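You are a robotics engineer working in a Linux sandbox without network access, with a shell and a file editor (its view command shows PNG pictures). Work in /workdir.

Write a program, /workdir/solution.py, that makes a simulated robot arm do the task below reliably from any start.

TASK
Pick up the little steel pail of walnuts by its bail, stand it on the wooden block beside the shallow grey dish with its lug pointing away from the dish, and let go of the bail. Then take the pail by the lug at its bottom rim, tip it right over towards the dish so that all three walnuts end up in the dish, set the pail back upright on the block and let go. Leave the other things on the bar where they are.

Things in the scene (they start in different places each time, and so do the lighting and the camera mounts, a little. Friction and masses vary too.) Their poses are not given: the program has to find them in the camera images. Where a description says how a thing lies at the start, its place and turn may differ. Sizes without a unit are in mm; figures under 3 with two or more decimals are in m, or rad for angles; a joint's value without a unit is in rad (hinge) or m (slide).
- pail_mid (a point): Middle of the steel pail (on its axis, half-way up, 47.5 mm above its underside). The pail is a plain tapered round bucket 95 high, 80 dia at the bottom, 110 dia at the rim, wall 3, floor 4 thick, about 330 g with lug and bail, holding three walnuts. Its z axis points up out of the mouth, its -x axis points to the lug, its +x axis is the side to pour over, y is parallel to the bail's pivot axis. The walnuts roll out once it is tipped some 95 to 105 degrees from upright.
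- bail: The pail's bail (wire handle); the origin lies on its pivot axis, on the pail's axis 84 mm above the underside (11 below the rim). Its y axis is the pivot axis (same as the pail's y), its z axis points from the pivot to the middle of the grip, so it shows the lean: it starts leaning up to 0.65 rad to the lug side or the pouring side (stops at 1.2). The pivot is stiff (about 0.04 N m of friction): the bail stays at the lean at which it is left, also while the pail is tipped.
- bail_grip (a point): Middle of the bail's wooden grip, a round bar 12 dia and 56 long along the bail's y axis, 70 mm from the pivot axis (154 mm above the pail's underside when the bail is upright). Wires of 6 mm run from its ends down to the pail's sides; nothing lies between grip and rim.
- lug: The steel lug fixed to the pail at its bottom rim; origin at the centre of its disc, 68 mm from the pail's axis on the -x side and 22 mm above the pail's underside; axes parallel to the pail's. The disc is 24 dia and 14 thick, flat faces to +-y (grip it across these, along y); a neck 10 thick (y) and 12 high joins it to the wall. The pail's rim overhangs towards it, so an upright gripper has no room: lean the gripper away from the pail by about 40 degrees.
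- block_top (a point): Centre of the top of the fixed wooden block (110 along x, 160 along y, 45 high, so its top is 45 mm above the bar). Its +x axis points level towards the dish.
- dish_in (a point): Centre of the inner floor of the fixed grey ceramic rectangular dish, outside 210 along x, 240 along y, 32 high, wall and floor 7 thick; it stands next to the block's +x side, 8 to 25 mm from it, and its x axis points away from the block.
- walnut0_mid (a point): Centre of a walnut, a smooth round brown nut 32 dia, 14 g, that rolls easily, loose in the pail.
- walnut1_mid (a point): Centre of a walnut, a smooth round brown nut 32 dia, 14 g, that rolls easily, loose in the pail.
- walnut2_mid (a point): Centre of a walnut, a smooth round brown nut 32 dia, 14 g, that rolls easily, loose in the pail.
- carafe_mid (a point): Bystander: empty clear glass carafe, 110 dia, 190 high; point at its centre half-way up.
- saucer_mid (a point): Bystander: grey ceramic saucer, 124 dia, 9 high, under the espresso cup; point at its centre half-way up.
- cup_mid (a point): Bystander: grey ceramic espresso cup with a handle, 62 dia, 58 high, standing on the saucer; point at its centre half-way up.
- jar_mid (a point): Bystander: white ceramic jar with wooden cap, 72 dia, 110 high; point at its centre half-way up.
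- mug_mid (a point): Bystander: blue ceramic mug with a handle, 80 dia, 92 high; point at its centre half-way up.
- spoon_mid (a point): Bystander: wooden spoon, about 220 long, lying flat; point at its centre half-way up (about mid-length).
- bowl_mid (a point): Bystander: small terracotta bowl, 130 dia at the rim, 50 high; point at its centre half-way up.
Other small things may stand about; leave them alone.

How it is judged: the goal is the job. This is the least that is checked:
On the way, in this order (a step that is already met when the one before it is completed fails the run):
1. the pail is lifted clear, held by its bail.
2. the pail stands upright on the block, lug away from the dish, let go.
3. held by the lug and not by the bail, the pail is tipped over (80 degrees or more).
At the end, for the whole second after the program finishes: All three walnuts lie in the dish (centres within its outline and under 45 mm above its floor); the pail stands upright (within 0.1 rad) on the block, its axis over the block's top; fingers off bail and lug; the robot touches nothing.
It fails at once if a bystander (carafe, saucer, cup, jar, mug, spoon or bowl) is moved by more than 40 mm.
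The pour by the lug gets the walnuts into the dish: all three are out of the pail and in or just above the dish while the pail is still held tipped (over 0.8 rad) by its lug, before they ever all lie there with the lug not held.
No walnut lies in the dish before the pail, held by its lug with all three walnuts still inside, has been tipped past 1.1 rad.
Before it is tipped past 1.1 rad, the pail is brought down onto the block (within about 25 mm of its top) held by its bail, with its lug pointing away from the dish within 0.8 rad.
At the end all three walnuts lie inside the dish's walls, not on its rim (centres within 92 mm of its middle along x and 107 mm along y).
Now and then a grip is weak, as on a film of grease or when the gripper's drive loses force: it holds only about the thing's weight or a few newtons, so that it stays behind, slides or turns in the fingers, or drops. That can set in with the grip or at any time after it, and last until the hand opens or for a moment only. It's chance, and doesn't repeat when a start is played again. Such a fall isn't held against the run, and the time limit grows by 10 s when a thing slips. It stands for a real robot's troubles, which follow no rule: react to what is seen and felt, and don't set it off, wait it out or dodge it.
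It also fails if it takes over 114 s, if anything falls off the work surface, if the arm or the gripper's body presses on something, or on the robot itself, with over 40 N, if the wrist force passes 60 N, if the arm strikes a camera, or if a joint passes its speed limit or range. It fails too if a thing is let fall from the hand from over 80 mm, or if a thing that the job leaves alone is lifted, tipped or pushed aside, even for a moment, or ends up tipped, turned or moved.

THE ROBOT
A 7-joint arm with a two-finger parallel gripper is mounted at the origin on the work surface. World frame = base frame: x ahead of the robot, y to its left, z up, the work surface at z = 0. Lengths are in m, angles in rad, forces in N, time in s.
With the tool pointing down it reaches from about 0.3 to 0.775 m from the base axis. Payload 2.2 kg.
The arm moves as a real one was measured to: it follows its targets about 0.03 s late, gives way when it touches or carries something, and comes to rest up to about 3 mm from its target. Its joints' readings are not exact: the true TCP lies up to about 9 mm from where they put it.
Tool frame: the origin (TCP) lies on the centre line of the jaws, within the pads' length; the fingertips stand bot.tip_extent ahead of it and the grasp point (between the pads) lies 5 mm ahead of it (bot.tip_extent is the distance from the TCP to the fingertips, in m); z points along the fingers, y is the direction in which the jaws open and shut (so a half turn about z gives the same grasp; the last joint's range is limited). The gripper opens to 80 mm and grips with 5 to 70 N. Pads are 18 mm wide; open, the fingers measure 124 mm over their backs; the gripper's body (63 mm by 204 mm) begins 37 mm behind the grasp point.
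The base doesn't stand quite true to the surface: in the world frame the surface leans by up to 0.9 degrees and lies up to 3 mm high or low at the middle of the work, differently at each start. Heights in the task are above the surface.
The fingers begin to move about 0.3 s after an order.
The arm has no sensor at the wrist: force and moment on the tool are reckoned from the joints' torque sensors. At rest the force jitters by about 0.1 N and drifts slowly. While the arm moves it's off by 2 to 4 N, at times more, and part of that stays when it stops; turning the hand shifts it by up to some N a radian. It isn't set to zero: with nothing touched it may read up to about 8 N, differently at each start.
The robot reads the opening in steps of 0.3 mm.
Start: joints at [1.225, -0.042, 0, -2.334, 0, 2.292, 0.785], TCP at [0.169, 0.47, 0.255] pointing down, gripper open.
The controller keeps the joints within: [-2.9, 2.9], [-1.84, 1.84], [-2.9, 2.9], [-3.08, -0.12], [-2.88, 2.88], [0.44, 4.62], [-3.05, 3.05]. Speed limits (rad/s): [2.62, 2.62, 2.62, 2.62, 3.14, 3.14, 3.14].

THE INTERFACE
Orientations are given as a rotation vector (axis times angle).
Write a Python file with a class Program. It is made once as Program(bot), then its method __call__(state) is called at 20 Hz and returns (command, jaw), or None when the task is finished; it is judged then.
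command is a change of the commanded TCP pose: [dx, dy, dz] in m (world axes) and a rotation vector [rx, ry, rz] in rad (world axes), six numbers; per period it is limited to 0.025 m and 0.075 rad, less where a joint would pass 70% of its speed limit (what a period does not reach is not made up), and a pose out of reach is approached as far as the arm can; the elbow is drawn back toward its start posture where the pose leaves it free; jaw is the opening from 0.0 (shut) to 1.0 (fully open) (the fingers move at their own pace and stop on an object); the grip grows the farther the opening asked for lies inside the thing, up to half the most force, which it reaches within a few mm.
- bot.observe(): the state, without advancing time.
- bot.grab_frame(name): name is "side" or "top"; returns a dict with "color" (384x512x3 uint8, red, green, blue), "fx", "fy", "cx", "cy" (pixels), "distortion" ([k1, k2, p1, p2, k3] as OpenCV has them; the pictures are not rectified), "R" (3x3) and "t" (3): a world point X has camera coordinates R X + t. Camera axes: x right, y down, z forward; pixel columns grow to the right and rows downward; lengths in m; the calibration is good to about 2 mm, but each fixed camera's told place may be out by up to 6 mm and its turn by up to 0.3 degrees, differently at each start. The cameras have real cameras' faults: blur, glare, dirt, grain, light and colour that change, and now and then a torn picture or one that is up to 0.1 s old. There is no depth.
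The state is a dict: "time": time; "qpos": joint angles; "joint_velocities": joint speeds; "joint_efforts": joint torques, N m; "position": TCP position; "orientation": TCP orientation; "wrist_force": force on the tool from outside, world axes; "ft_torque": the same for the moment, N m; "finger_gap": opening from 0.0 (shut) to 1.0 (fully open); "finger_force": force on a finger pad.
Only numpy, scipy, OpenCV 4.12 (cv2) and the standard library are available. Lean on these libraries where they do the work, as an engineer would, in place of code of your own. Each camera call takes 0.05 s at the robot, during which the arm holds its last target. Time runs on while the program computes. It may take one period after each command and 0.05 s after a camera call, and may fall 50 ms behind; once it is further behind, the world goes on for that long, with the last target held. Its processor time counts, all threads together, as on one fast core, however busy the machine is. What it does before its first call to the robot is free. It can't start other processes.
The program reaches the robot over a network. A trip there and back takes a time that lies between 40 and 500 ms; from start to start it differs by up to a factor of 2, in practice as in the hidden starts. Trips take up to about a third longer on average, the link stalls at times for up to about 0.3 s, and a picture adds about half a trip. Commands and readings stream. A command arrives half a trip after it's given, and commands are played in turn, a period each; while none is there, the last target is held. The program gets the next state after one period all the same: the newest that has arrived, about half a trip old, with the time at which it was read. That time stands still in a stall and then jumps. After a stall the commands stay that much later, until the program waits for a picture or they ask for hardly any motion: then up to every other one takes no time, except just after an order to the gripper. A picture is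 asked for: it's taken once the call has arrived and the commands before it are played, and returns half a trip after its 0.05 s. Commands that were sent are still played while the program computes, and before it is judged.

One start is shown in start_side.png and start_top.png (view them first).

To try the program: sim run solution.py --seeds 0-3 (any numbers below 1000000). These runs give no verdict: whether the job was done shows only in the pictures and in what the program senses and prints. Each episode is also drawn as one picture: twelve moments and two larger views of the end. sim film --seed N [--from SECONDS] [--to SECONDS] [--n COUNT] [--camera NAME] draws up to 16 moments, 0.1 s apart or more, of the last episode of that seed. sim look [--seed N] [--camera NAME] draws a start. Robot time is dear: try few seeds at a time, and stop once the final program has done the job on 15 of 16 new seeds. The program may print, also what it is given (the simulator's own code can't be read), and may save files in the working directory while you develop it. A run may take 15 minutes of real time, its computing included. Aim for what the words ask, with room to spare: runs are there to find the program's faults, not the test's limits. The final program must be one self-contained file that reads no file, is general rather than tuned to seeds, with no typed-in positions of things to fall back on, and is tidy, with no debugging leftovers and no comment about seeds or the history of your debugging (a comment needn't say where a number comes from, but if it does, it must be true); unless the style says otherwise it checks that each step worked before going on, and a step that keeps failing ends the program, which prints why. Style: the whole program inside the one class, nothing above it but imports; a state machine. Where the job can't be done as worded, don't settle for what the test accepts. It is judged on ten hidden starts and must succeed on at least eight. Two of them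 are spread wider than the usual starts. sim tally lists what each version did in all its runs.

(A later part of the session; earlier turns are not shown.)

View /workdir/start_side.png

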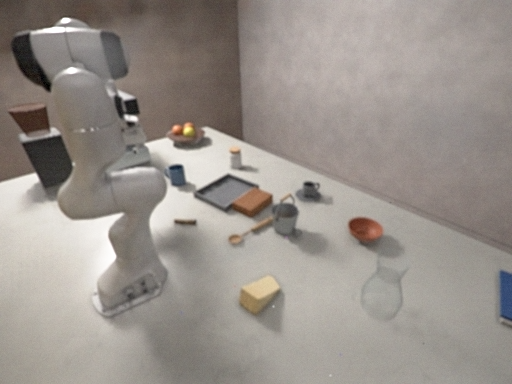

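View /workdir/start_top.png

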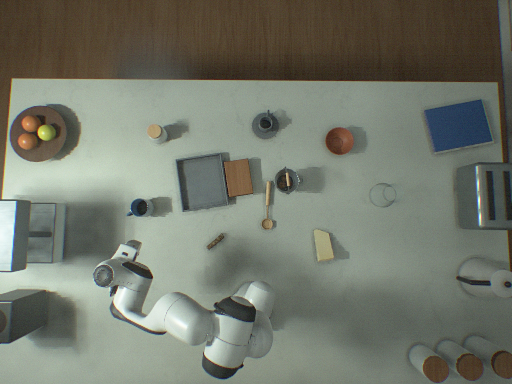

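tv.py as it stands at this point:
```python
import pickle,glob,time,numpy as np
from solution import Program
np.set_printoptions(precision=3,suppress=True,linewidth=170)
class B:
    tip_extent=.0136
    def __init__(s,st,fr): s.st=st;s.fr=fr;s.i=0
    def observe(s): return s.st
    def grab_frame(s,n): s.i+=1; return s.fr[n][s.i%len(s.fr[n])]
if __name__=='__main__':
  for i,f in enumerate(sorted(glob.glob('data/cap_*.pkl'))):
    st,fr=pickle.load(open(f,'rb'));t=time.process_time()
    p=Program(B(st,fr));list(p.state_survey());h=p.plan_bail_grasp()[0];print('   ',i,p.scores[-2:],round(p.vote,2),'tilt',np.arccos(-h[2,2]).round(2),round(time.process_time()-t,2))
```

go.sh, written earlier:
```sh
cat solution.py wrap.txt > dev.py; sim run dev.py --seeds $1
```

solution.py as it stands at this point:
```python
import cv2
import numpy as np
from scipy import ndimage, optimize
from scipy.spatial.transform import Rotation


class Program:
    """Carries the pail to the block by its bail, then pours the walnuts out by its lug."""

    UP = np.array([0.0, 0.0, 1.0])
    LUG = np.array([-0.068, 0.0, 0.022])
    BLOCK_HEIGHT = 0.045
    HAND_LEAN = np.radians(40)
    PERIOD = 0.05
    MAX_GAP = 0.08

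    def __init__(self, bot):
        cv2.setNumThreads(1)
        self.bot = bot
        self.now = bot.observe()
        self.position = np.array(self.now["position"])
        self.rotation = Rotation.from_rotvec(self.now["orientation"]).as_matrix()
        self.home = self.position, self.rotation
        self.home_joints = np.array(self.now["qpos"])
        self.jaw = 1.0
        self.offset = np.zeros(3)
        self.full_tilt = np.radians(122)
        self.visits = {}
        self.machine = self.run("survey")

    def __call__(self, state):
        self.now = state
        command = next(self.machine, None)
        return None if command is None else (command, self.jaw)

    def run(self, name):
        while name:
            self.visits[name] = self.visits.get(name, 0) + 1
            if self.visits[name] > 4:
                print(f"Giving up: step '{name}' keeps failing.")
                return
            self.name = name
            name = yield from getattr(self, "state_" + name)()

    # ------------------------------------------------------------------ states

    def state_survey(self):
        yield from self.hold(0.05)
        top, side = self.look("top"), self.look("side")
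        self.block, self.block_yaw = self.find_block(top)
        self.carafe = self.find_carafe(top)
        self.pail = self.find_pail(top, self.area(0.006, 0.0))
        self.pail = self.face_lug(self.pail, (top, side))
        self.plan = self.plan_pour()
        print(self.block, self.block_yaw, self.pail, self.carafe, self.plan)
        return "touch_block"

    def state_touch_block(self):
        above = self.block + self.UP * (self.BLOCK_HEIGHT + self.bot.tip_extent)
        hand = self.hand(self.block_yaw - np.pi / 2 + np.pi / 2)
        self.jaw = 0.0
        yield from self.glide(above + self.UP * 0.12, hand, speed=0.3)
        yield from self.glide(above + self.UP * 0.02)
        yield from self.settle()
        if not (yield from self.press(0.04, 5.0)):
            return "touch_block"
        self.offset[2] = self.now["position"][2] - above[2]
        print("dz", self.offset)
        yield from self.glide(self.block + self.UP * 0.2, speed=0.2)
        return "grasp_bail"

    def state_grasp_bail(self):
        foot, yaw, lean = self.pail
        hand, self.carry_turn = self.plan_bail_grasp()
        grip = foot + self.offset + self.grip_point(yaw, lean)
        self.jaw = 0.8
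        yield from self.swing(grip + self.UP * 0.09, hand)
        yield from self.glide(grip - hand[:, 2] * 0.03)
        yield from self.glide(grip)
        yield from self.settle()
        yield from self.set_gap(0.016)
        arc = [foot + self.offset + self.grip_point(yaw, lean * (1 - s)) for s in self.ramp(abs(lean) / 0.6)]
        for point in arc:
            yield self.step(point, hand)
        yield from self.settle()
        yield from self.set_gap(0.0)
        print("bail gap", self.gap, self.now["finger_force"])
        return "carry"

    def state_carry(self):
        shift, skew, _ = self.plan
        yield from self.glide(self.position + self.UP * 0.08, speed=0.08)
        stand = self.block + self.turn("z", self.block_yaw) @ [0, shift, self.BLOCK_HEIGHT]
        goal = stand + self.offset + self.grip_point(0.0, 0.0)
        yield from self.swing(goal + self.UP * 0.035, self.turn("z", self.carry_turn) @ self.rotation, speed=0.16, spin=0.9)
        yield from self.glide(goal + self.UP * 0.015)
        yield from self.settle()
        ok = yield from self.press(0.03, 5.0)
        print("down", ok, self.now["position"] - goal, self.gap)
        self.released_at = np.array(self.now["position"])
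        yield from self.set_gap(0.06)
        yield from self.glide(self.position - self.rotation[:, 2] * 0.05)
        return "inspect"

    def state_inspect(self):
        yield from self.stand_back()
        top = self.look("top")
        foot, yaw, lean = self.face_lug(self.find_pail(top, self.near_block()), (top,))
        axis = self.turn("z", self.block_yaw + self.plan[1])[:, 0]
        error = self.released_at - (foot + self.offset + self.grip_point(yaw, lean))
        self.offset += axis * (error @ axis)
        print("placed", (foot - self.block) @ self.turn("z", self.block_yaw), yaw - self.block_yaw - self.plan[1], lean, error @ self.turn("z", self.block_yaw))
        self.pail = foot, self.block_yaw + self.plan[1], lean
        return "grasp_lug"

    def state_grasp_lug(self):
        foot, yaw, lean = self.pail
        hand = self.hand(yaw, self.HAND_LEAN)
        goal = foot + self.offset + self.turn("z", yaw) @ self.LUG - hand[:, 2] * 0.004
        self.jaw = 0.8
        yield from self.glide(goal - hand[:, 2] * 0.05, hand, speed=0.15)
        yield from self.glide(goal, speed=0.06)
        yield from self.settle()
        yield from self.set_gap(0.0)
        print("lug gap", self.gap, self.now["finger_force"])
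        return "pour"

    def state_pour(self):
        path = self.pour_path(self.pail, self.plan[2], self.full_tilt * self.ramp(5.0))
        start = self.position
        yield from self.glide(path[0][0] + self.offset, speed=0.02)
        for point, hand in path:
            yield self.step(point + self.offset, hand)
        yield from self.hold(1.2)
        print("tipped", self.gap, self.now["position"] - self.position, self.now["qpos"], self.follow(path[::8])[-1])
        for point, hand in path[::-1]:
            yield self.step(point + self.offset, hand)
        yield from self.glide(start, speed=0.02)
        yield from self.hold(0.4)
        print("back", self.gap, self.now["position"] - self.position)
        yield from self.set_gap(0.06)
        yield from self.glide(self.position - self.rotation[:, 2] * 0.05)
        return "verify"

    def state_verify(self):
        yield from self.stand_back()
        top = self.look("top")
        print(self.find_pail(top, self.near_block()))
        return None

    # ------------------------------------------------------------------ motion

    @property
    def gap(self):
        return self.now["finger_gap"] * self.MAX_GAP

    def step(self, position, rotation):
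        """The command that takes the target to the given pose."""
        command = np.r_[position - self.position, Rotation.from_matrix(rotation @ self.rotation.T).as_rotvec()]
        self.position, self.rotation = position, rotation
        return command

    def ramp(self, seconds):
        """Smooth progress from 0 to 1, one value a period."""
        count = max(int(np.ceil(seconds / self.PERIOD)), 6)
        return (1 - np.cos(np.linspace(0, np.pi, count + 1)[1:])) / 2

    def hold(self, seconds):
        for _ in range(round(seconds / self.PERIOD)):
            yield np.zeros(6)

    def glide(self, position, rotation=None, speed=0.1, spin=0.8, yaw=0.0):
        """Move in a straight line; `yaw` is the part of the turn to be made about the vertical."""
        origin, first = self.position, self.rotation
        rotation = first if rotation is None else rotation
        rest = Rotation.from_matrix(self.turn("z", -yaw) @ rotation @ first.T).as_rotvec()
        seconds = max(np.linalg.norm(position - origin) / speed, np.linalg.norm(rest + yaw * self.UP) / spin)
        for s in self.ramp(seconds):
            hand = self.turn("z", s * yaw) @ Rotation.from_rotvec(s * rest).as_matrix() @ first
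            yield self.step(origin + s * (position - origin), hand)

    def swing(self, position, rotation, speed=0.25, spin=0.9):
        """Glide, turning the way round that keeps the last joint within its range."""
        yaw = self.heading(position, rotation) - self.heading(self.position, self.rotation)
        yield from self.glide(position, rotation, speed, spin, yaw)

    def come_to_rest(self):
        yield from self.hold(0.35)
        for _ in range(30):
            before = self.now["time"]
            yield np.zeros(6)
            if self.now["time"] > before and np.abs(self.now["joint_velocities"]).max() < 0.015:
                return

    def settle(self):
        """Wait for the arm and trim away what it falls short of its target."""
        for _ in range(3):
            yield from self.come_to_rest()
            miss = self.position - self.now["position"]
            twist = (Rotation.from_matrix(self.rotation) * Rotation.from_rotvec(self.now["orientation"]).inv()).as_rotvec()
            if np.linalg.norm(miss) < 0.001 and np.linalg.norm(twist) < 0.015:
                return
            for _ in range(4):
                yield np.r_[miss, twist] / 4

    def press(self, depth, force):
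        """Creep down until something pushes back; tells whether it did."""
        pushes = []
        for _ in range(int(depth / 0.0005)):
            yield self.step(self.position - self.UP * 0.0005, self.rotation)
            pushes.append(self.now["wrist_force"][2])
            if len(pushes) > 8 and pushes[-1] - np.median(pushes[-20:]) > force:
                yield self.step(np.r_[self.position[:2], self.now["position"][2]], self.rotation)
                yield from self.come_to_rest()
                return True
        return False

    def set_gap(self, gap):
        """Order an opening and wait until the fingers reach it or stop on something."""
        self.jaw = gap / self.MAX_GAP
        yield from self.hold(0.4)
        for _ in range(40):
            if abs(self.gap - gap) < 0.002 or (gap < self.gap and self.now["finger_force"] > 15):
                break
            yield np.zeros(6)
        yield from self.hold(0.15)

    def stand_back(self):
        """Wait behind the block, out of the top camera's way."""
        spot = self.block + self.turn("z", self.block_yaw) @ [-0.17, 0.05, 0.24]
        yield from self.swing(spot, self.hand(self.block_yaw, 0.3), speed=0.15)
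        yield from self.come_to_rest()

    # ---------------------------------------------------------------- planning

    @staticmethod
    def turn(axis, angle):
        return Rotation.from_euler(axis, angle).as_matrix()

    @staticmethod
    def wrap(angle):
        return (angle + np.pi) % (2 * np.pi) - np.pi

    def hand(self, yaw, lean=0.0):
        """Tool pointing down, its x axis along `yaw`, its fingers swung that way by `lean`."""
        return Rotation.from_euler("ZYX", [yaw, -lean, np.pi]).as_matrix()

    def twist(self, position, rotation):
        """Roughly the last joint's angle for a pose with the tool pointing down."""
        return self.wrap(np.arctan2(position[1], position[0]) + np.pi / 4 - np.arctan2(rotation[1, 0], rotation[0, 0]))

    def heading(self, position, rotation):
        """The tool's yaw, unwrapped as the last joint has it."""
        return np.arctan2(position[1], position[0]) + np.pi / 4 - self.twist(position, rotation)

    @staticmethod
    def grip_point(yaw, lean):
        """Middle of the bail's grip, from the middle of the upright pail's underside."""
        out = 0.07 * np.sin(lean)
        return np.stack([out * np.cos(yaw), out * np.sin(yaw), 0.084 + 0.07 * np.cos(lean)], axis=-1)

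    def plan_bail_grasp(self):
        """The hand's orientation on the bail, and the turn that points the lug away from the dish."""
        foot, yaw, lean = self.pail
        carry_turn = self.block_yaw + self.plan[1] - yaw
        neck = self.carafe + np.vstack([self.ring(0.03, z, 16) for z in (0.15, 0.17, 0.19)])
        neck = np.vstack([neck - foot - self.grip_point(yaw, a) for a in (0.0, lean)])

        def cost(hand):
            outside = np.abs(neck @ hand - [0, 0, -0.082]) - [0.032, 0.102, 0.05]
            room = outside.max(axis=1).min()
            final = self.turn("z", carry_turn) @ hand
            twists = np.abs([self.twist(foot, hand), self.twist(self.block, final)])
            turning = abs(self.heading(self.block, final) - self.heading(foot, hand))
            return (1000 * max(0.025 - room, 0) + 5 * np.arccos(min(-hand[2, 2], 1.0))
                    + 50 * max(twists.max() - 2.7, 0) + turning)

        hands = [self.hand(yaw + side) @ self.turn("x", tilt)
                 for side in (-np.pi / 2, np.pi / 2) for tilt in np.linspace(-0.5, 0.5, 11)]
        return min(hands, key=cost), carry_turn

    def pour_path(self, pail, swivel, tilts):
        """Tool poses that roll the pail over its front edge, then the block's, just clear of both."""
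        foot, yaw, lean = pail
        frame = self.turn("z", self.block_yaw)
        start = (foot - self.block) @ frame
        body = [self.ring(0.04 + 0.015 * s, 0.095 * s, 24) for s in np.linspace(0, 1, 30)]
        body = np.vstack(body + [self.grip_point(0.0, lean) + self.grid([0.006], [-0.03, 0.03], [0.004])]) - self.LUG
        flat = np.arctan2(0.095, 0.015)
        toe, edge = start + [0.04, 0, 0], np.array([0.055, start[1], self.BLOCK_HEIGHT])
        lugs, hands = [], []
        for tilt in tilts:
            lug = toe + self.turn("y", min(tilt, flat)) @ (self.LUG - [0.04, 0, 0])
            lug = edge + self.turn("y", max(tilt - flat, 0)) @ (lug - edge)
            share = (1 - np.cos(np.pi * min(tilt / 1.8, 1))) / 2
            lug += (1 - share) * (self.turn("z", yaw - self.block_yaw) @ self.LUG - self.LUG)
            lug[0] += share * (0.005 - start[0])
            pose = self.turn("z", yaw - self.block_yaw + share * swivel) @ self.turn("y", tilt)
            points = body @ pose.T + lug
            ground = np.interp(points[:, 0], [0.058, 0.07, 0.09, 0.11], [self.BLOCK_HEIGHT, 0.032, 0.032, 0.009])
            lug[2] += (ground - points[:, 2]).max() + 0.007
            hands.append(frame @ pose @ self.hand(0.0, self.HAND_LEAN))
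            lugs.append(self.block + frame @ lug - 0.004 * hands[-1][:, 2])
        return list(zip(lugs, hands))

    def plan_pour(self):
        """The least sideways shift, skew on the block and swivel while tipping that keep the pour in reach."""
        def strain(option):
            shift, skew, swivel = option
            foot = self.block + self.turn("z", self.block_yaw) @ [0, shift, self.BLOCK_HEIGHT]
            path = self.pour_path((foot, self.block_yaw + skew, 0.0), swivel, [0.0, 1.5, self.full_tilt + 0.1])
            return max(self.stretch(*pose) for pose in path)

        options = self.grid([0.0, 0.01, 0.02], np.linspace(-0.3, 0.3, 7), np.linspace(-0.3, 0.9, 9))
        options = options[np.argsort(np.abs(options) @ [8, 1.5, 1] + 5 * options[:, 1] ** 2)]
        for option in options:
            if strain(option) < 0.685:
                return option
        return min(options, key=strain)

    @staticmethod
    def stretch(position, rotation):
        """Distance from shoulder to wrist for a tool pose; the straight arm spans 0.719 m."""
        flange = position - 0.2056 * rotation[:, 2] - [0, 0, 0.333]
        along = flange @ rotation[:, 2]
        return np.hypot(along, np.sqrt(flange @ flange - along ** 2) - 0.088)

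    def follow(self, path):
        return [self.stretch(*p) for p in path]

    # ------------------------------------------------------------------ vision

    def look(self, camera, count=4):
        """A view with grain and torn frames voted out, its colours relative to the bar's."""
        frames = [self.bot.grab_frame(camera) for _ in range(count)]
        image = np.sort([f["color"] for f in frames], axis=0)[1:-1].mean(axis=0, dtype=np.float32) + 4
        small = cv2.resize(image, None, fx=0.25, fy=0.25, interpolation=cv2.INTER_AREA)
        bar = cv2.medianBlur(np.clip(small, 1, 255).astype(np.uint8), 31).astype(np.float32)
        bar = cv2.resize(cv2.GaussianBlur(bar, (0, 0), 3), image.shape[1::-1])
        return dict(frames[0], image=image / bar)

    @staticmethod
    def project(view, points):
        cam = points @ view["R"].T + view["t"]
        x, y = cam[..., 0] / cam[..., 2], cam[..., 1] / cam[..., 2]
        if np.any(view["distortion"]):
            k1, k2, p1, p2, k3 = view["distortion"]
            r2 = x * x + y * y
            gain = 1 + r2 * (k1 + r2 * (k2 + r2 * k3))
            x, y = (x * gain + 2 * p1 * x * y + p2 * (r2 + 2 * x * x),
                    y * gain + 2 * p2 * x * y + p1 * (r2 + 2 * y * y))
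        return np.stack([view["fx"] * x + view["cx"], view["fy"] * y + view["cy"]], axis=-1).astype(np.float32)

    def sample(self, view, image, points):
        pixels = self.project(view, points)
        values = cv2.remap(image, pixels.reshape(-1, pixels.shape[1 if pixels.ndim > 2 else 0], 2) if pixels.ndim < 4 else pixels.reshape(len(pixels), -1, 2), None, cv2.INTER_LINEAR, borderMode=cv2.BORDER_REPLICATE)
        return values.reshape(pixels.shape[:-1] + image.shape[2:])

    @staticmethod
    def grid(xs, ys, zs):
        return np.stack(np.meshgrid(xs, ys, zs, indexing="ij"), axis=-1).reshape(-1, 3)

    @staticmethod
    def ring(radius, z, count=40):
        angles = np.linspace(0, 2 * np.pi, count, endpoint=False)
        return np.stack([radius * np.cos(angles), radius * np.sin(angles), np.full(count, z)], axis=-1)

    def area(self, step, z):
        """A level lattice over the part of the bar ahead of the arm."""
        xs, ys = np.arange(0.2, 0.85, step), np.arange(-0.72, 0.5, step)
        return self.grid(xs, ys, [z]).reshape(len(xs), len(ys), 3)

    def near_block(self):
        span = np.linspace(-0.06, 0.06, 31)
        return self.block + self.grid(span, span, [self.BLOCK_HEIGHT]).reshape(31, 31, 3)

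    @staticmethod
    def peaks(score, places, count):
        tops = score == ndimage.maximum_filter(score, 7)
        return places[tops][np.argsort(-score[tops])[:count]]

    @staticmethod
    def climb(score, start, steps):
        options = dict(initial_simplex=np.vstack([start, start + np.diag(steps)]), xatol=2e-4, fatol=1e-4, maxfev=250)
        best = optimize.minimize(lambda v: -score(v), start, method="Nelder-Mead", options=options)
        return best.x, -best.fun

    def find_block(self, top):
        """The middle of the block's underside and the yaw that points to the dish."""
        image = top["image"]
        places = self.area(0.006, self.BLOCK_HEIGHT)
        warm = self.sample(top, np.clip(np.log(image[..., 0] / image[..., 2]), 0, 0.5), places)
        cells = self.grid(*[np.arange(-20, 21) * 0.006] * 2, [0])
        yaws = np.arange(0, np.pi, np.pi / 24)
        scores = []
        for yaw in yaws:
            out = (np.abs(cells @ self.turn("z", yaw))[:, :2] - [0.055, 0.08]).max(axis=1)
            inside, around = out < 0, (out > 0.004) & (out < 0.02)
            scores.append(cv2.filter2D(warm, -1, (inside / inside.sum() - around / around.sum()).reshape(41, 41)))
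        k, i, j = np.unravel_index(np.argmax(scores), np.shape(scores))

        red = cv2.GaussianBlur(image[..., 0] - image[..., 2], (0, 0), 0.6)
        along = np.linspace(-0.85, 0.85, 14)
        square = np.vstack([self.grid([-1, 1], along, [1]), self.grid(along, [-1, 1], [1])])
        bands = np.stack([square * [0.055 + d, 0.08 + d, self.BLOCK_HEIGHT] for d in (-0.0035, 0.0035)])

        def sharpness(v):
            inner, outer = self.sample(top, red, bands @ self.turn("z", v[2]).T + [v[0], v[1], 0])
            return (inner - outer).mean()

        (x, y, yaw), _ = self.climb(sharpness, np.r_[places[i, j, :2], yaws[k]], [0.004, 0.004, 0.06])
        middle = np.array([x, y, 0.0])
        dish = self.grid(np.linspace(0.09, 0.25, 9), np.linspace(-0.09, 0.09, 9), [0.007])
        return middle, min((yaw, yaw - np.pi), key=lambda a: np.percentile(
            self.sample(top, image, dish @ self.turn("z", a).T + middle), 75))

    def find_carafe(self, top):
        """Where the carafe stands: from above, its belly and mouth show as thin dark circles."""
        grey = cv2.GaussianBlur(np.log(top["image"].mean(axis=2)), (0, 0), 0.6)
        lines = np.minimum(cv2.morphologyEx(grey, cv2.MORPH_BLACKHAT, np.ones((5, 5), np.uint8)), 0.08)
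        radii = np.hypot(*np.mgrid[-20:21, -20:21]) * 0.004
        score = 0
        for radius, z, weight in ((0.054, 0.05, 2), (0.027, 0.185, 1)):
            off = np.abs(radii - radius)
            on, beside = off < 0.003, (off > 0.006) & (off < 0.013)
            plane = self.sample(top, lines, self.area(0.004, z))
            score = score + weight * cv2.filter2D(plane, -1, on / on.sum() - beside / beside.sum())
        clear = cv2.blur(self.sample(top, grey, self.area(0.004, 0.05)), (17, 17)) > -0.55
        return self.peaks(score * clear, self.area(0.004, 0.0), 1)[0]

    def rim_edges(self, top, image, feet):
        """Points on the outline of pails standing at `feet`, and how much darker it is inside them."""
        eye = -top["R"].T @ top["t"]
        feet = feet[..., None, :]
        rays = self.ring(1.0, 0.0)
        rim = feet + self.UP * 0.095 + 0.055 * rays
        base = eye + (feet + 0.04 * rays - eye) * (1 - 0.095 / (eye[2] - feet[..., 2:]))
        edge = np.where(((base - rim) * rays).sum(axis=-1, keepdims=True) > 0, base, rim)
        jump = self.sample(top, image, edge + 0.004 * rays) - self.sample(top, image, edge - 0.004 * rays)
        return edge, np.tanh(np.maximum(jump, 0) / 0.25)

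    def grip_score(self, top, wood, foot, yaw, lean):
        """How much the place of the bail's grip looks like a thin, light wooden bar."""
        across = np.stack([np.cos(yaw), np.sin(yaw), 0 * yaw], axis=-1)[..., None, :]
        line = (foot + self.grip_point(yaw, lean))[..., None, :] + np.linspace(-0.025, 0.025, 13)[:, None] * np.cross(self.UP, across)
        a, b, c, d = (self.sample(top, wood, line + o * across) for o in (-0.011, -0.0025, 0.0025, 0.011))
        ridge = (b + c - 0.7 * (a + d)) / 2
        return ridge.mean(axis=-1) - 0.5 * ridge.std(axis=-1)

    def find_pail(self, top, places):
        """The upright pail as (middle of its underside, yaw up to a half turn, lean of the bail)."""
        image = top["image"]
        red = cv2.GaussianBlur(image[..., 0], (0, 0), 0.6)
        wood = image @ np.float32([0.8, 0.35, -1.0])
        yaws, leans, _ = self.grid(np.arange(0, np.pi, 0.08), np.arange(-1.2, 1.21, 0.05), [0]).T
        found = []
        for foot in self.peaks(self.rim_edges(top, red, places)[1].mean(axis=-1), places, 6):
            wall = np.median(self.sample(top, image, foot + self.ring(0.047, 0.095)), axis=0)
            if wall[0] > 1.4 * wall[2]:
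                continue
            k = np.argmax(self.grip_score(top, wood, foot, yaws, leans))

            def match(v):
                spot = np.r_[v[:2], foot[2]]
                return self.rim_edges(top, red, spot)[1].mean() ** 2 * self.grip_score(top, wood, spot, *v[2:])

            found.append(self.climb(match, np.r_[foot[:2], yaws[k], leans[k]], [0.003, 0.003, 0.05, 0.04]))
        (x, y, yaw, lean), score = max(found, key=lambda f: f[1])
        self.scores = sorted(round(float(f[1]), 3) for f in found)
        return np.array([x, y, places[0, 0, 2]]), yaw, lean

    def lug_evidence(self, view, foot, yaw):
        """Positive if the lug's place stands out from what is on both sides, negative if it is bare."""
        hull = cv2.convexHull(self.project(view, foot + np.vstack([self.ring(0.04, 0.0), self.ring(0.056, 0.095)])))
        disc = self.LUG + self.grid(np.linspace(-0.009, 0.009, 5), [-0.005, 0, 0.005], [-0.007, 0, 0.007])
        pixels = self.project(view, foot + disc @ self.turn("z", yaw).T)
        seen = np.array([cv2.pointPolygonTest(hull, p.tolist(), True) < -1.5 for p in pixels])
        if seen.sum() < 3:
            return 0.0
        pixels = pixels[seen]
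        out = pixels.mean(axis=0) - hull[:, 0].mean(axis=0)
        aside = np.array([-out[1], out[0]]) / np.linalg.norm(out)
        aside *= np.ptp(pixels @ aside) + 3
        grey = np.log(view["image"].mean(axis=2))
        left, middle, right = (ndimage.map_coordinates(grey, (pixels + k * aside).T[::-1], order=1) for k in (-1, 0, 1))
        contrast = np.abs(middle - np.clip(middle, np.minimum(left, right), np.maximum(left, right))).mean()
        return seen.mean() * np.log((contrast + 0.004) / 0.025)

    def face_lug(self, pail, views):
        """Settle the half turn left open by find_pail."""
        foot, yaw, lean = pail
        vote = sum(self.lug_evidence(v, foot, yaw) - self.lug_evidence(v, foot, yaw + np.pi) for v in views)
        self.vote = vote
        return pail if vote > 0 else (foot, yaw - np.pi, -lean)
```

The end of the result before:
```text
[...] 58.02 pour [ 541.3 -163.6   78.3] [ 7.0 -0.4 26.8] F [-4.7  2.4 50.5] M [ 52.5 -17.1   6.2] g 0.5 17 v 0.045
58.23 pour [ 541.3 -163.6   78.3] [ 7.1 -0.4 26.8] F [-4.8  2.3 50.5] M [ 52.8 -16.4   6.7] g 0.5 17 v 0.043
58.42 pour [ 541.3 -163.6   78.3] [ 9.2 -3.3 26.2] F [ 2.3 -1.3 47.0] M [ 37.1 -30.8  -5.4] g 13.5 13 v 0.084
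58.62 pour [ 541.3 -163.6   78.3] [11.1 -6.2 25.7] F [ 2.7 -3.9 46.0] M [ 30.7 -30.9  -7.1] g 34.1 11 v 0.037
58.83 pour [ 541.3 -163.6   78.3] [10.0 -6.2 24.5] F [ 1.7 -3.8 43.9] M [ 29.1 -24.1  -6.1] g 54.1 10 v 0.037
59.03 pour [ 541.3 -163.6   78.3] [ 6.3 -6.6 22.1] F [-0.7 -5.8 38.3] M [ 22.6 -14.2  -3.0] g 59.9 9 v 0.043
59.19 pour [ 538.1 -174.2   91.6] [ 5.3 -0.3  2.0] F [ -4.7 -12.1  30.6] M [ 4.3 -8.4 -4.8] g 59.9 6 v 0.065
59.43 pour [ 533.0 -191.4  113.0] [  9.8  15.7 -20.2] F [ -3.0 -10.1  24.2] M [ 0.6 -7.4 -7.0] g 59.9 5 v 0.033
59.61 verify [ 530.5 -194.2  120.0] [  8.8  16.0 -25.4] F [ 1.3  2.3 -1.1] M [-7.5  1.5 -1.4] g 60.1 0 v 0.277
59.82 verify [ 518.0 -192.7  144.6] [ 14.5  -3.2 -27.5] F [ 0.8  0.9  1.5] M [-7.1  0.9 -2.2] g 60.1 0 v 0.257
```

```bash
cd /workdir; cat > ed.py <<'E'
import re
def sub(name, new, f='solution.py'):
    s=open(f).read()
    m=re.search(r'(    @\w+\n)?    def %s\(.*?(?=\n    (?:def |@|# ---)|\Z)'%name,s,re.S)
    assert m,name
    new=new.strip('\n')
    open(f,'w').write(s[:m.start()]+(new+'\n' if new else '')+s[m.end()+(0 if new else 1):])
def rep(a,b,f='solution.py'):
    s=open(f).read(); assert s.count(a)==1,(a,s.count(a)); open(f,'w').write(s.replace(a,b))
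E
cat > e1.py <<'E'
from ed import *
rep("np.radians(122)","np.radians(116)")
sub('state_survey','''
    def state_survey(self):
        yield from self.hold(0.05)
        top, side = self.look("top"), self.look("side")
        self.block, self.block_yaw = self.find_block(top)
        self.carafe = self.find_carafe(top)
        self.pail = self.find_pail(top, self.area(0.006, 0.0))
        self.pail = self.face_lug(self.pail, (top, side))
        self.plan = self.plan_pour()
        print(self.block, round(self.block_yaw, 2), self.plan, round(self.vote, 1))
        return "touch_block"
''')
sub('state_touch_block','''
    def state_touch_block(self):
        """Feel for the block's top, to learn how high the arm's readings put the surface."""
        above = self.block + self.UP * (self.BLOCK_HEIGHT + self.bot.tip_extent)
        self.jaw = 0.0
        yield from self.swing(above + self.UP * 0.11, self.hand(self.block_yaw))
        yield from self.glide(above + self.UP * 0.018)
        yield from self.settle(0.003)
        if not (yield from self.press(0.04, 4.0)):
            return "touch_block"
        self.offset[2] = self.now["position"][2] - above[2]
        yield from self.glide(self.block + self.UP * 0.22, speed=0.2)
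        return "grasp_bail"
''')
sub('state_grasp_bail','''
    def state_grasp_bail(self):
        """Cage the grip loosely, stand the bail up so that the pail will hang level, then pinch."""
        foot, yaw, lean = self.pail
        hand, self.carry_turn = self.plan_bail_grasp()
        grip = foot + self.offset + self.grip_point(yaw, lean)
        self.jaw = 0.8
        yield from self.swing(grip - hand[:, 2] * 0.08, hand)
        yield from self.glide(grip, speed=0.08)
        yield from self.settle(0.002)
        yield from self.set_gap(0.016)
        for s in self.ramp(abs(lean) / 0.6):
            yield self.step(foot + self.offset + self.grip_point(yaw, lean * (1 - s)), hand)
        yield from self.set_gap(0.0)
        print("bail gap %.4f %.0f" % (self.gap, self.now["finger_force"]))
        return "carry" if self.gap > 0.008 else None
''')
sub('state_carry','''
    def state_carry(self):
        shift, skew, _ = self.plan
        yield from self.glide(self.position + self.UP * 0.08, speed=0.08)
        stand = self.block + self.turn("z", self.block_yaw) @ [0, shift, self.BLOCK_HEIGHT]
        goal = stand + self.offset + self.grip_point(0.0, 0.0)
        yield from self.swing(goal + self.UP * 0.035, self.turn("z", self.carry_turn) @ self.rotation, speed=0.16, spin=0.9)
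        yield from self.glide(goal + self.UP * 0.012, speed=0.05)
        yield from self.settle(0.004)
        ok = yield from self.press(0.03, 4.0)
        print("down", ok, self.now["position"] - goal, self.gap)
        self.released_at = np.array(self.now["position"])
        yield from self.set_gap(0.05)
        yield from self.glide(self.position - self.rotation[:, 2] * 0.05)
        return "inspect"
''')
sub('state_inspect','''
    def state_inspect(self):
        yield from self.stand_back()
        top, side = self.look("top"), self.look("side")
        foot, yaw, lean = self.face_lug(self.find_pail(top, self.near_block()), (top, side))
        axis = self.turn("z", self.block_yaw + self.plan[1])[:, 0]
        error = self.released_at - (foot + self.offset + self.grip_point(yaw, lean))
        self.offset += axis * (error @ axis)
        print("placed", self.scores, round(self.vote, 1), round(yaw - self.block_yaw - self.plan[1], 3), error @ self.turn("z", self.block_yaw))
        self.pail = foot, self.block_yaw + self.plan[1], lean
        return "grasp_lug" if self.scores[-1] > 0.06 and np.linalg.norm(error) < 0.03 else None
''')
sub('state_grasp_lug','''
    def state_grasp_lug(self):
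        foot, yaw, lean = self.pail
        hand = self.hand(yaw, self.HAND_LEAN)
        goal = foot + self.offset + self.turn("z", yaw) @ self.LUG - hand[:, 2] * 0.004
        before = goal - hand[:, 2] * 0.06
        self.jaw = 0.8
        yield from self.swing(np.r_[before[:2], 0.25], self.hand(yaw, 0.3))
        yield from self.glide(before, hand, speed=0.15)
        yield from self.glide(goal, speed=0.06)
        yield from self.settle(0.001)
        yield from self.set_gap(0.0)
        print("lug gap %.4f %.0f" % (self.gap, self.now["finger_force"]))
        return "pour" if self.gap > 0.008 else None
''')
sub('state_pour','''
    def state_pour(self):
        path = self.pour_path(self.pail, self.plan[2], self.full_tilt * self.ramp(5.0))
        start = self.position
        yield from self.glide(path[0][0] + self.offset, speed=0.02)
        for point, hand in path + path[-1:] * 24 + path[::-1]:
            yield self.step(point + self.offset, hand)
            if self.gap < 0.006:
                print("LOST")
                yield from self.set_gap(0.06)
                yield from self.glide(self.position - self.rotation[:, 2] * 0.05)
                return "verify"
        yield from self.glide(start, speed=0.02)
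        yield from self.come_to_rest()
        print("back", self.gap, self.now["position"] - self.position)
        yield from self.set_gap(0.05)
        yield from self.glide(self.position - self.rotation[:, 2] * 0.06)
        return "verify"
''')
sub('state_verify','''
    def state_verify(self):
        yield from self.stand_back()
        top, side = self.look("top"), self.look("side")
        self.pail = self.face_lug(self.find_pail(top, self.near_block()), (top, side))
        return None
''')
sub('come_to_rest','''
    def come_to_rest(self):
        """Wait until the commands sent have been played and the tool stands still."""
        yield from self.hold(0.25)
        track = []
        for _ in range(40):
            yield np.zeros(6)
            time, position = self.now["time"], self.now["position"]
            track.append((time, position))
            recent = [p for t, p in track if t > time - 0.26]
            still = time - track[0][0] > 0.2 and len(recent) > 2 and np.ptp(recent, axis=0).max() < 0.0006
            if still and (np.linalg.norm(position - self.position) < 0.005 or len(track) > 20):
                return
''')
rep("def settle(self):","def settle(self, tolerance):")
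rep("np.linalg.norm(miss) < 0.001 and np.linalg.norm(twist) < 0.015","np.linalg.norm(miss) < tolerance and np.linalg.norm(twist) < 0.03")
sub('stand_back','''
    def stand_back(self):
        """Go back to the starting pose, from where the arm hides nothing from the cameras."""
        position, rotation = self.home
        if self.position[2] < position[2] - 0.02:
            yield from self.glide(np.r_[self.position[:2], position[2]], speed=0.16)
        yield from self.swing(position, rotation)
        yield from self.settle(0.006)
''')
rep("            lug[0] += share * (0.005 - start[0])\n","            lug[0] += share * (np.clip(start[0], -0.008, 0.008) - start[0])\n")
rep(".max() + 0.007",".max() + 0.003")
E
python3 e1.py; sh go.sh 2-5
```

```text
seed 2: ran (29.8 s, 0.6 s of it while the program computed)
  peaks (forces smoothed over 0.04 s; joint_speed as a share of its limit): {'wrist_N': 15.43, 'joint_speed': 0.64}
  printed:
    data/run_884191979.pkl
    [0.0 survey] [0.4528 0.0183 0.    ] 1.33 [0. 0. 0.] 0.8
    off [0. 0. 0.] pail (array([-0.2512,  0.0067,  0.    ]), array([-0.1226, -0.2651]))
    [0.0 touch_block] off [0.     0.     0.0041] pail (array([-0.2512,  0.0067,  0.    ]), array([-0.1226, -0.2651]))
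    [9.8 grasp_bail] bail gap 0.0110 35
    [15.6 carry] down True [0.0003 0.0007 0.003 ] 0.01101913043478261
    [23.0 inspect] placed [0.01, 0.016, 0.023, 0.041, 0.047] 1.6 -0.027 [-0.0052  0.0034  0.0037]
    off [-0.0013 -0.005   0.0041] pail (array([ 0.0162, -0.0038,  0.045 ]), array([ 0.    , -0.1475]))
seed 3: ran (35.43 s, 0.43 s of it while the program computed)
  peaks (forces smoothed over 0.04 s; joint_speed as a share of its limit): {'wrist_N': 11.63, 'joint_speed': 0.4}
  printed:
    data/run_884191207.pkl
    [0.0 survey] [0.5477 0.0154 0.    ] 1.61 [0. 0. 0.] 2.8
    off [0. 0. 0.] pail (array([-0.4118,  0.1063,  0.    ]), array([1.3734, 0.5069]))
    [0.0 touch_block] off [0.     0.     0.0041] pail (array([-0.4118,  0.1063,  0.    ]), array([1.3734, 0.5069]))
    [11.0 grasp_bail] bail gap 0.0110 35
    [17.6 carry] down True [-0.0004  0.0006  0.0025] 0.01101913043478261
    [26.4 inspect] placed [0.008, 0.009, 0.009, 0.019, 0.048, 0.064] -5.1 -3.124 [0.0011 0.0048 0.0304]
    off [-0.      0.0011  0.0041] pail (array([-0.0564, -0.0054,  0.045 ]), array([ 0.    , -0.9262]))
seed 4: ran (35.04 s, 0.54 s of it while the program computed)
  peaks (forces smoothed over 0.04 s; joint_speed as a share of its limit): {'wrist_N': 15.29, 'joint_speed': 0.56}
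  printed:
    data/run_884197190.pkl
    [0.0 survey] [ 0.6411 -0.0626  0.    ] 1.31 [0.   0.   0.15] -2.5
    off [0. 0. 0.] pail (array([-0.2492,  0.0402,  0.    ]), array([ 3.1291, -0.0195]))
    [0.0 touch_block] off [0.    0.    0.009] pail (array([-0.2492,  0.0402,  0.    ]), array([ 3.1291, -0.0195]))
    [11.1 grasp_bail] bail gap 0.0110 35
    [16.9 carry] down True [-0.      0.0017 -0.0011] 0.01101913043478261
    [26.6 inspect] placed [0.017, 0.018, 0.018, 0.019, 0.02, 0.058] 1.3 -0.059 [-0.0005 -0.0135 -0.0005]
    off [-0.0001 -0.0004  0.009 ] pail (array([-0.0071,  0.0145,  0.045 ]), array([0.    , 0.1316]))
seed 5: ran (36.48 s, 0.56 s of it while the program computed)
  peaks (forces smoothed over 0.04 s; joint_speed as a share of its limit): {'wrist_N': 12.64, 'joint_speed': 0.4}
  printed:
    data/run_884198524.pkl
    [0.0 survey] [ 0.5917 -0.0324  0.    ] 1.44 [0. 0. 0.] -3.8
    off [0. 0. 0.] pail (array([-0.2175,  0.0502,  0.    ]), array([-1.8484,  0.2355]))
    [0.0 touch_block] off [0.     0.     0.0052] pail (array([-0.2175,  0.0502,  0.    ]), array([-1.8484,  0.2355]))
    [11.4 grasp_bail] bail gap 0.0110 35
    [19.5 carry] down True [-0.0002  0.0004  0.0038] 0.01101913043478261
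    [27.6 inspect] placed [0.007, 0.01, 0.012, 0.023, 0.031, 0.059] 1.0 0.003 [-0.0023  0.0042  0.0041]
    off [-0.0003 -0.0022  0.0052] pail (array([ 0.0091, -0.0039,  0.045 ]), array([ 0.    , -0.0921]))
seed 2 drawn, picture: /workdir/pics/film_22_2.png
seed 3 drawn, picture: /workdir/pics/film_22_3.png
seed 4 drawn, picture: /workdir/pics/film_22_4.png
seed 5 drawn, picture: /workdir/pics/film_22_5.png
4 run
```

```bash
cd /workdir; cat > ld.py <<'E'
import pickle,glob,cv2,numpy as np,itertools
from solution import Program
from tv import B
def load(f):
    log,fr=pickle.load(open(f,'rb'));out=[]
    for (i,n),g in itertools.groupby(fr,key=lambda x:x[:2]):
        d={}
        for x in g: d.setdefault(x[2],[]).append(x[3])
        p=Program(B(log[0][1],d));out.append((n,i,{c:p.look(c) for c in d}))
    p.block,p.block_yaw=p.find_block(out[0][2]['top']);p.first=out[0][2]
    return p,log,out
def crop(p,v,P,h,pts=None,S=400,im=None):
    u,w=p.project(v,P).astype(int);im=v['image'] if im is None else im
    if im.ndim==2: im=np.dstack([im]*3)
    im=cv2.resize(np.clip(im[w-h:w+h,u-h:u+h,::-1]*220,0,255).astype(np.uint8),(S,S),interpolation=cv2.INTER_CUBIC)
    if pts is not None:
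        for q in p.project(v,pts): cv2.circle(im,tuple(np.round((q-[u-h,w-h]+.5)*S/2/h-.5).astype(int)),1,(0,255,0),-1)
    return im
def mont(ims,n):
    ims=ims+[ims[0]*0]*(-len(ims)%n);cv2.imwrite('z.png',np.vstack([np.hstack(ims[i:i+n]) for i in range(0,len(ims),n)]))
E
cat > t2.py <<'E'
from ld import *
ims=[]
for f in sorted(glob.glob('data/run_88*')):
    p,log,o=load(f)
    for k in o:
        for c in ('top','side'): ims.append(crop(p,k[2][c],p.block+[0,0,.1],28))
mont(ims,4)
E
python3 t2.py
```

View /workdir/z.png

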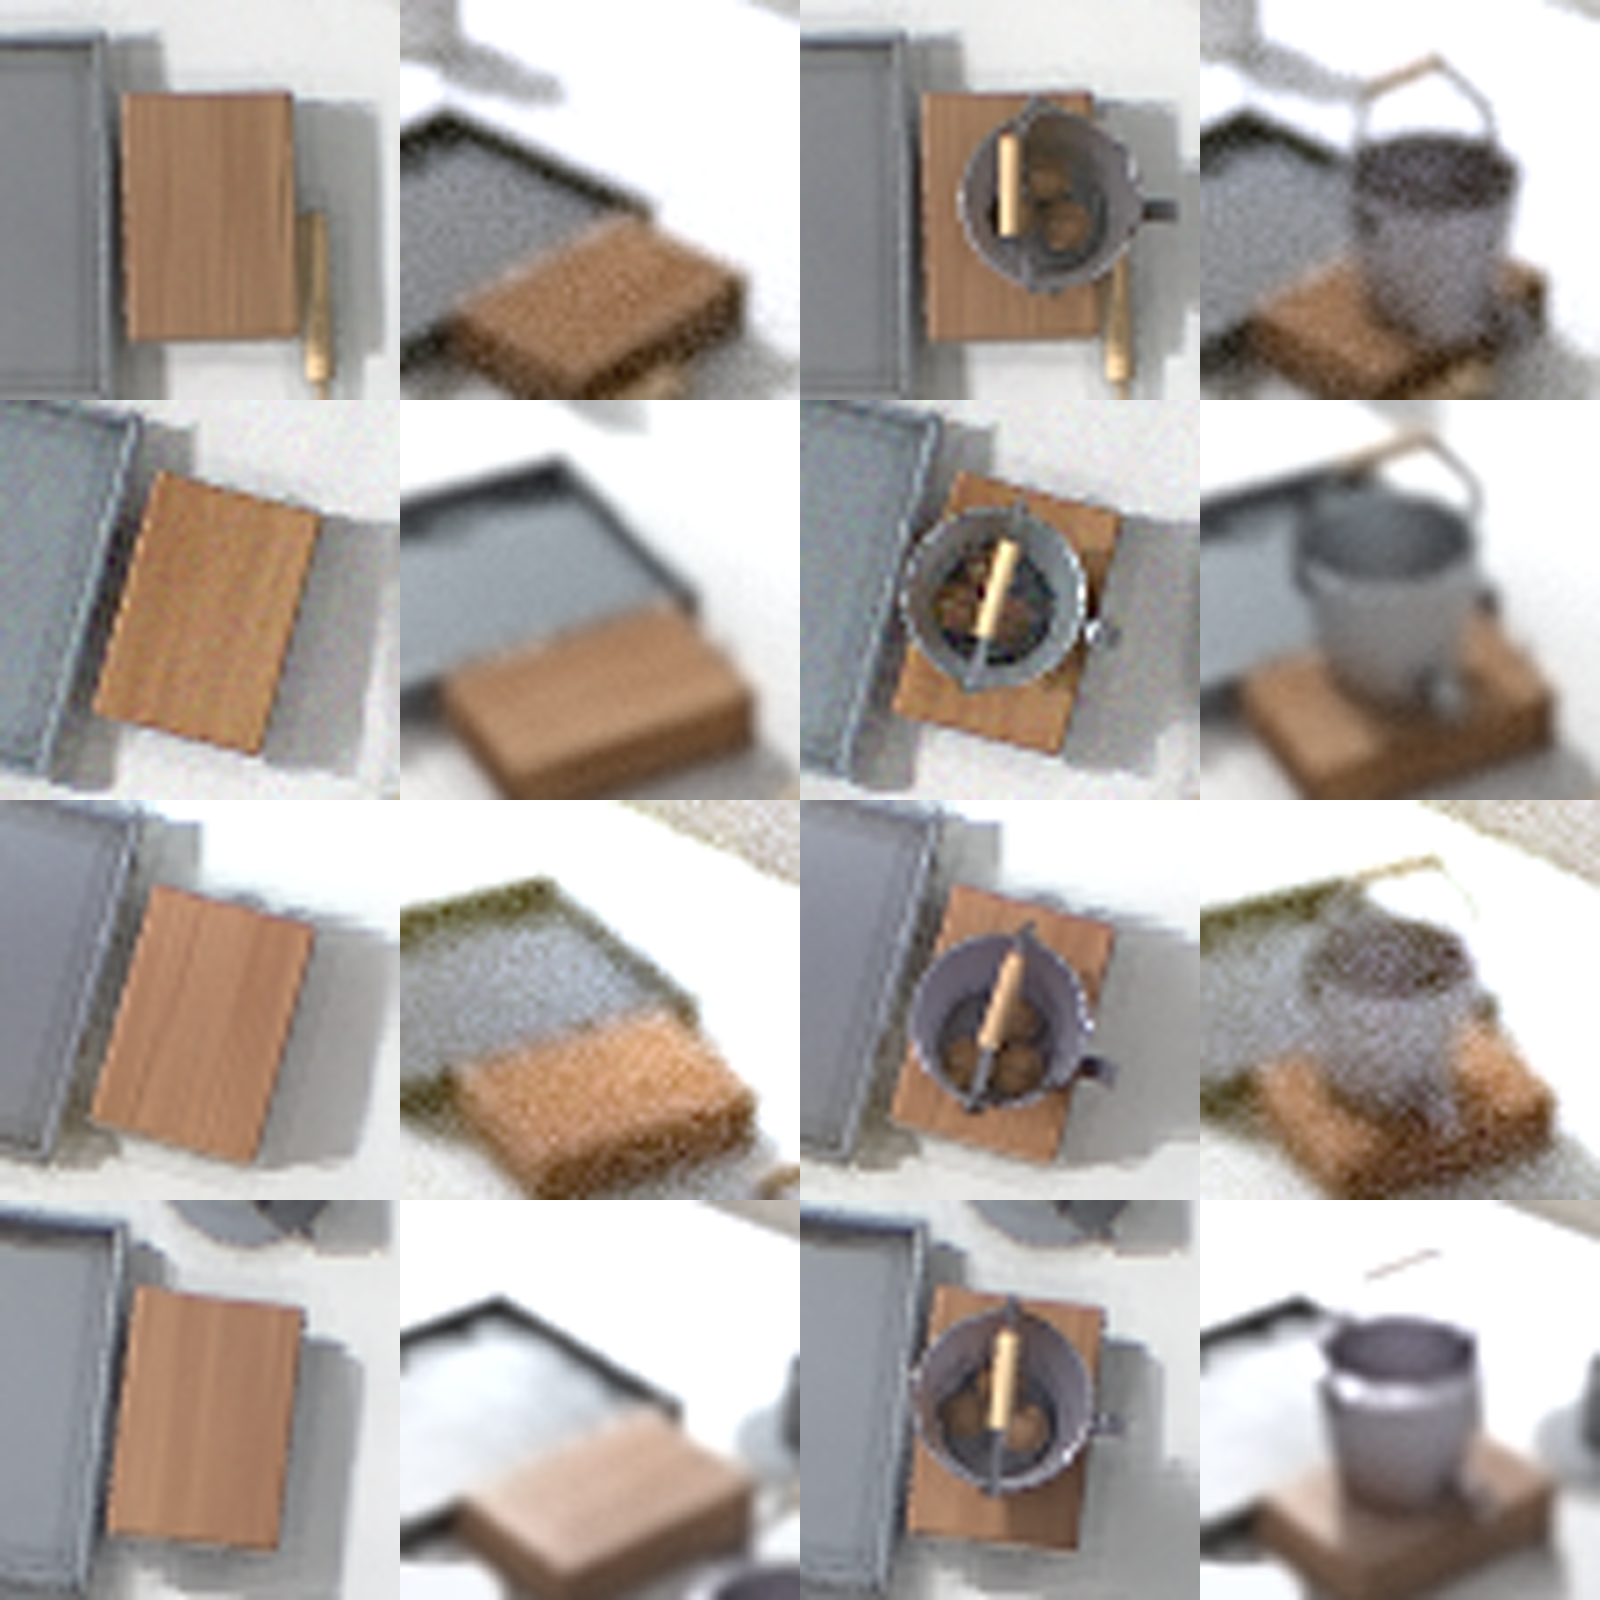

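```bash
cd /workdir; cat > e2.py <<'E'
from ed import *
rep("        red = cv2.GaussianBlur(image[..., 0], (0, 0), 0.6)\n","        warm = np.clip(np.log(image[..., 0] / image[..., 2]), 0, 0.6)\n        red = cv2.GaussianBlur(np.minimum(image[..., 0], 1) + warm, (0, 0), 0.6)\n")
rep("np.tanh(np.maximum(jump, 0) / 0.25)","np.tanh(np.maximum(jump, 0) / 0.3)")
sub('state_touch_block','''
    def state_touch_block(self):
        """Feel the fixed block's top and two sides, to learn how the arm's readings differ from the camera's."""
        frame = self.turn("z", self.block_yaw)
        top = self.block + self.UP * (self.BLOCK_HEIGHT + self.bot.tip_extent)
        self.jaw = 0.0
        yield from self.swing(top + self.UP * 0.11, self.hand(self.block_yaw))
        for spot, inward, yaw in (([-0.02, 0.04, 0.0], -self.UP, 0.0),
                                  ([-0.055 - self.PAD / 2, 0.04, -0.009], frame[:, 0], 0.0),
                                  ([0.02, 0.08 + self.PAD / 2, -0.009], -frame[:, 1], -np.pi / 2)):
            expected = top + frame @ spot + self.offset
            start = expected - inward * (0.022 if spot[2] else 0.017)
            yield from self.glide(np.r_[start[:2], top[2] + self.offset[2] + 0.017], self.hand(self.block_yaw + yaw), spin=0.9)
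            yield from self.glide(start)
            yield from self.settle(0.003)
            contact = yield from self.press(inward, 0.045)
            if contact is None:
                return "touch_block"
            self.offset += inward * ((contact - expected) @ inward)
            yield from self.glide(np.r_[(contact - inward * 0.008)[:2], top[2] + self.offset[2] + 0.017])
        yield from self.glide(self.block + self.UP * 0.22, speed=0.2)
        return "grasp_bail"
''')
rep("    PERIOD = 0.05\n","    PAD = 0.018\n    PERIOD = 0.05\n")
sub('press','''
    def press(self, direction, depth):
        """Creep on until something pushes back, and stop there; returns that place, or None."""
        origin, pushes = self.position, []
        for _ in range(int(depth / 0.0007)):
            yield self.step(self.position + direction * 0.0007, self.rotation)
            pushes.append(-self.now["wrist_force"] @ direction)
            if len(pushes) > 5 and min(pushes[-2:]) - np.median(pushes[-24:-4]) > 3.5:
                contact = np.array(self.now["position"])
                yield self.step(origin + direction * ((contact - origin) @ direction), self.rotation)
                return contact
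        return None
''')
sub('state_grasp_bail','''
    def state_grasp_bail(self):
        """Pinch the grip, then turn the bail upright so that the pail will hang straight below it."""
        foot, yaw, lean = self.pail
        hand, self.carry_turn = self.plan_bail_grasp()
        grip = foot + self.offset + self.grip_point(yaw, lean)
        self.jaw = 0.7
        yield from self.swing(grip - hand[:, 2] * 0.08, hand)
        yield from self.glide(grip, speed=0.08)
        yield from self.settle(0.002)
        yield from self.set_gap(0.0)
        print("bail gap %.4f %.0f" % (self.gap, self.now["finger_force"]))
        for s in self.ramp(abs(lean) / 0.6):
            yield self.step(foot + self.offset + self.grip_point(yaw, lean * (1 - s)), self.about_pivot(yaw, -lean * s) @ hand)
        return "carry" if self.gap > 0.008 else None
''')
rep('''        ok = yield from self.press(0.03, 4.0)
        print("down", ok,''','''        ok = yield from self.press(-self.UP, 0.03)
        yield from self.come_to_rest()
        print("down", ok is not None,''')
sub('plan_bail_grasp','''
    def about_pivot(self, yaw, angle):
        return self.turn("z", yaw) @ self.turn("y", angle) @ self.turn("z", -yaw)

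    def plan_bail_grasp(self):
        """The hand's orientation on the bail, and the turn that points the lug away from the dish."""
        foot, yaw, lean = self.pail
        carry_turn = self.block_yaw + self.plan[1] - yaw
        neck = self.carafe - foot + np.vstack([self.ring(0.03, z, 16) for z in (0.15, 0.17, 0.19)])

        def room(hand, bail):
            local = (neck - self.grip_point(yaw, bail)) @ hand
            return (np.abs(local - [0, 0, -0.082]) - [0.032, 0.102, 0.05]).max(axis=1).min()

        def cost(hand):
            righted = self.about_pivot(yaw, -lean) @ hand
            final = self.turn("z", carry_turn) @ righted
            crowding = max(0.025 - min(room(hand, lean), room(righted, 0.0)), 0)
            twist = max(abs(self.twist(foot, hand)), abs(self.twist(self.block, final)))
            turning = abs(self.heading(self.block, final) - self.heading(foot, hand))
            reaching = abs(self.heading(foot, hand) - self.heading(self.position, self.rotation))
            return (1000 * crowding + 50 * max(twist - 2.6, 0) + 10 * (hand[2, 2] + righted[2, 2])
                    + turning + 0.3 * reaching)

        hands = [self.hand(yaw + side) @ self.turn("x", tilt)
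                 for side in (-np.pi / 2, np.pi / 2) for tilt in np.linspace(-0.6, 0.6, 13)]
        return min(hands, key=cost), carry_turn
''')
rep("self.scores[-1] > 0.06","self.scores[-1] > 0.04")
E
python3 e2.py; cat > t2.py <<'E'
from ld import *
import sys
ims=[];np.set_printoptions(precision=3,suppress=True,linewidth=170)
def model(p,pl):
    f,y,l=pl;R=p.turn('z',y)
    return np.vstack([f+p.ring(.055,.095),f+p.grip_point(y,l)+p.grid([0],[-.028,0,.028],[0])@R.T,f+(p.LUG+p.grid([-.012,0,.012],[-.007,.007],[0]))@R.T])
for f in sorted(sum([glob.glob(a) for a in sys.argv[1:]],[])):
    p,log,o=load(f)
    for k in o[1:]:
        pl=p.find_pail(k[2]['top'],p.near_block());print(f,k[0],p.scores,(pl[0]-p.block)@p.turn('z',p.block_yaw),pl[1]-p.block_yaw,pl[2])
        ims.append(crop(p,k[2]['top'],p.block+[0,0,.1],28,model(p,pl)))
mont(ims,4)
E
python3 t2.py 'data/run_88*'; OMP_NUM_THREADS=1 python3 tv.py | grep tilt
```

View /workdir/z.png

```text
data/run_884191207.pkl inspect [0.005, 0.006, 0.007, 0.012, 0.043, 0.151] [-0.024  0.002  0.045] -0.01771953192696296 0.3423085795738302
data/run_884191979.pkl inspect [0.008, 0.009, 0.015, 0.016, 0.02, 0.119] [ 0.008 -0.     0.045] -0.01089631885612774 -0.025676224338238917
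data/run_884197190.pkl inspect [0.006, 0.006, 0.01, 0.018, 0.03, 0.134] [-0.001  0.015  0.045] -0.0685394175484193 0.05330682645439551
data/run_884198524.pkl inspect [0.004, 0.007, 0.009, 0.012, 0.023, 0.076] [0.001 0.002 0.045] 0.017340902440012185 0.01813375460129338
    0 [0.034, 0.147] -4.02 tilt 0.1 0.41
    1 [0.02, 0.152] 3.63 tilt 0.3 0.34
    2 [0.046, 0.161] 0.9 tilt 0.1 0.31
    3 [0.028, 0.105] 2.43 tilt 0.3 0.32
    4 [0.038, 0.098] -3.57 tilt 0.2 0.32
    5 [0.032, 0.133] -2.25 tilt nan 0.32
    6 [0.034, 0.126] -3.63 tilt 0.1 0.32
    7 [0.031, 0.126] 3.86 tilt 0.3 0.39
    8 [0.027, 0.085] 0.79 tilt 0.3 0.31
    9 [0.029, 0.133] 1.91 tilt 0.2 0.33
    10 [0.026, 0.092] -3.71 tilt 0.1 0.29
    11 [0.022, 0.132] -4.11 tilt 0.0 0.34
    12 [0.029, 0.085] 3.25 tilt 0.3 0.32
    13 [0.028, 0.122] 0.65 tilt 0.2 0.37
    14 [0.018, 0.124] 2.52 tilt 0.1 0.33
    15 [0.032, 0.081] 1.04 tilt 0.2 0.33
/workdir/tv.py:12: RuntimeWarning: invalid value encountered in arccos
  p=Program(B(st,fr));list(p.state_survey());h=p.plan_bail_grasp()[0];print('   ',i,p.scores[-2:],round(p.vote,2),'tilt',np.arccos(-h[2,2]).round(2),round(time.process_time()-t,2))
```

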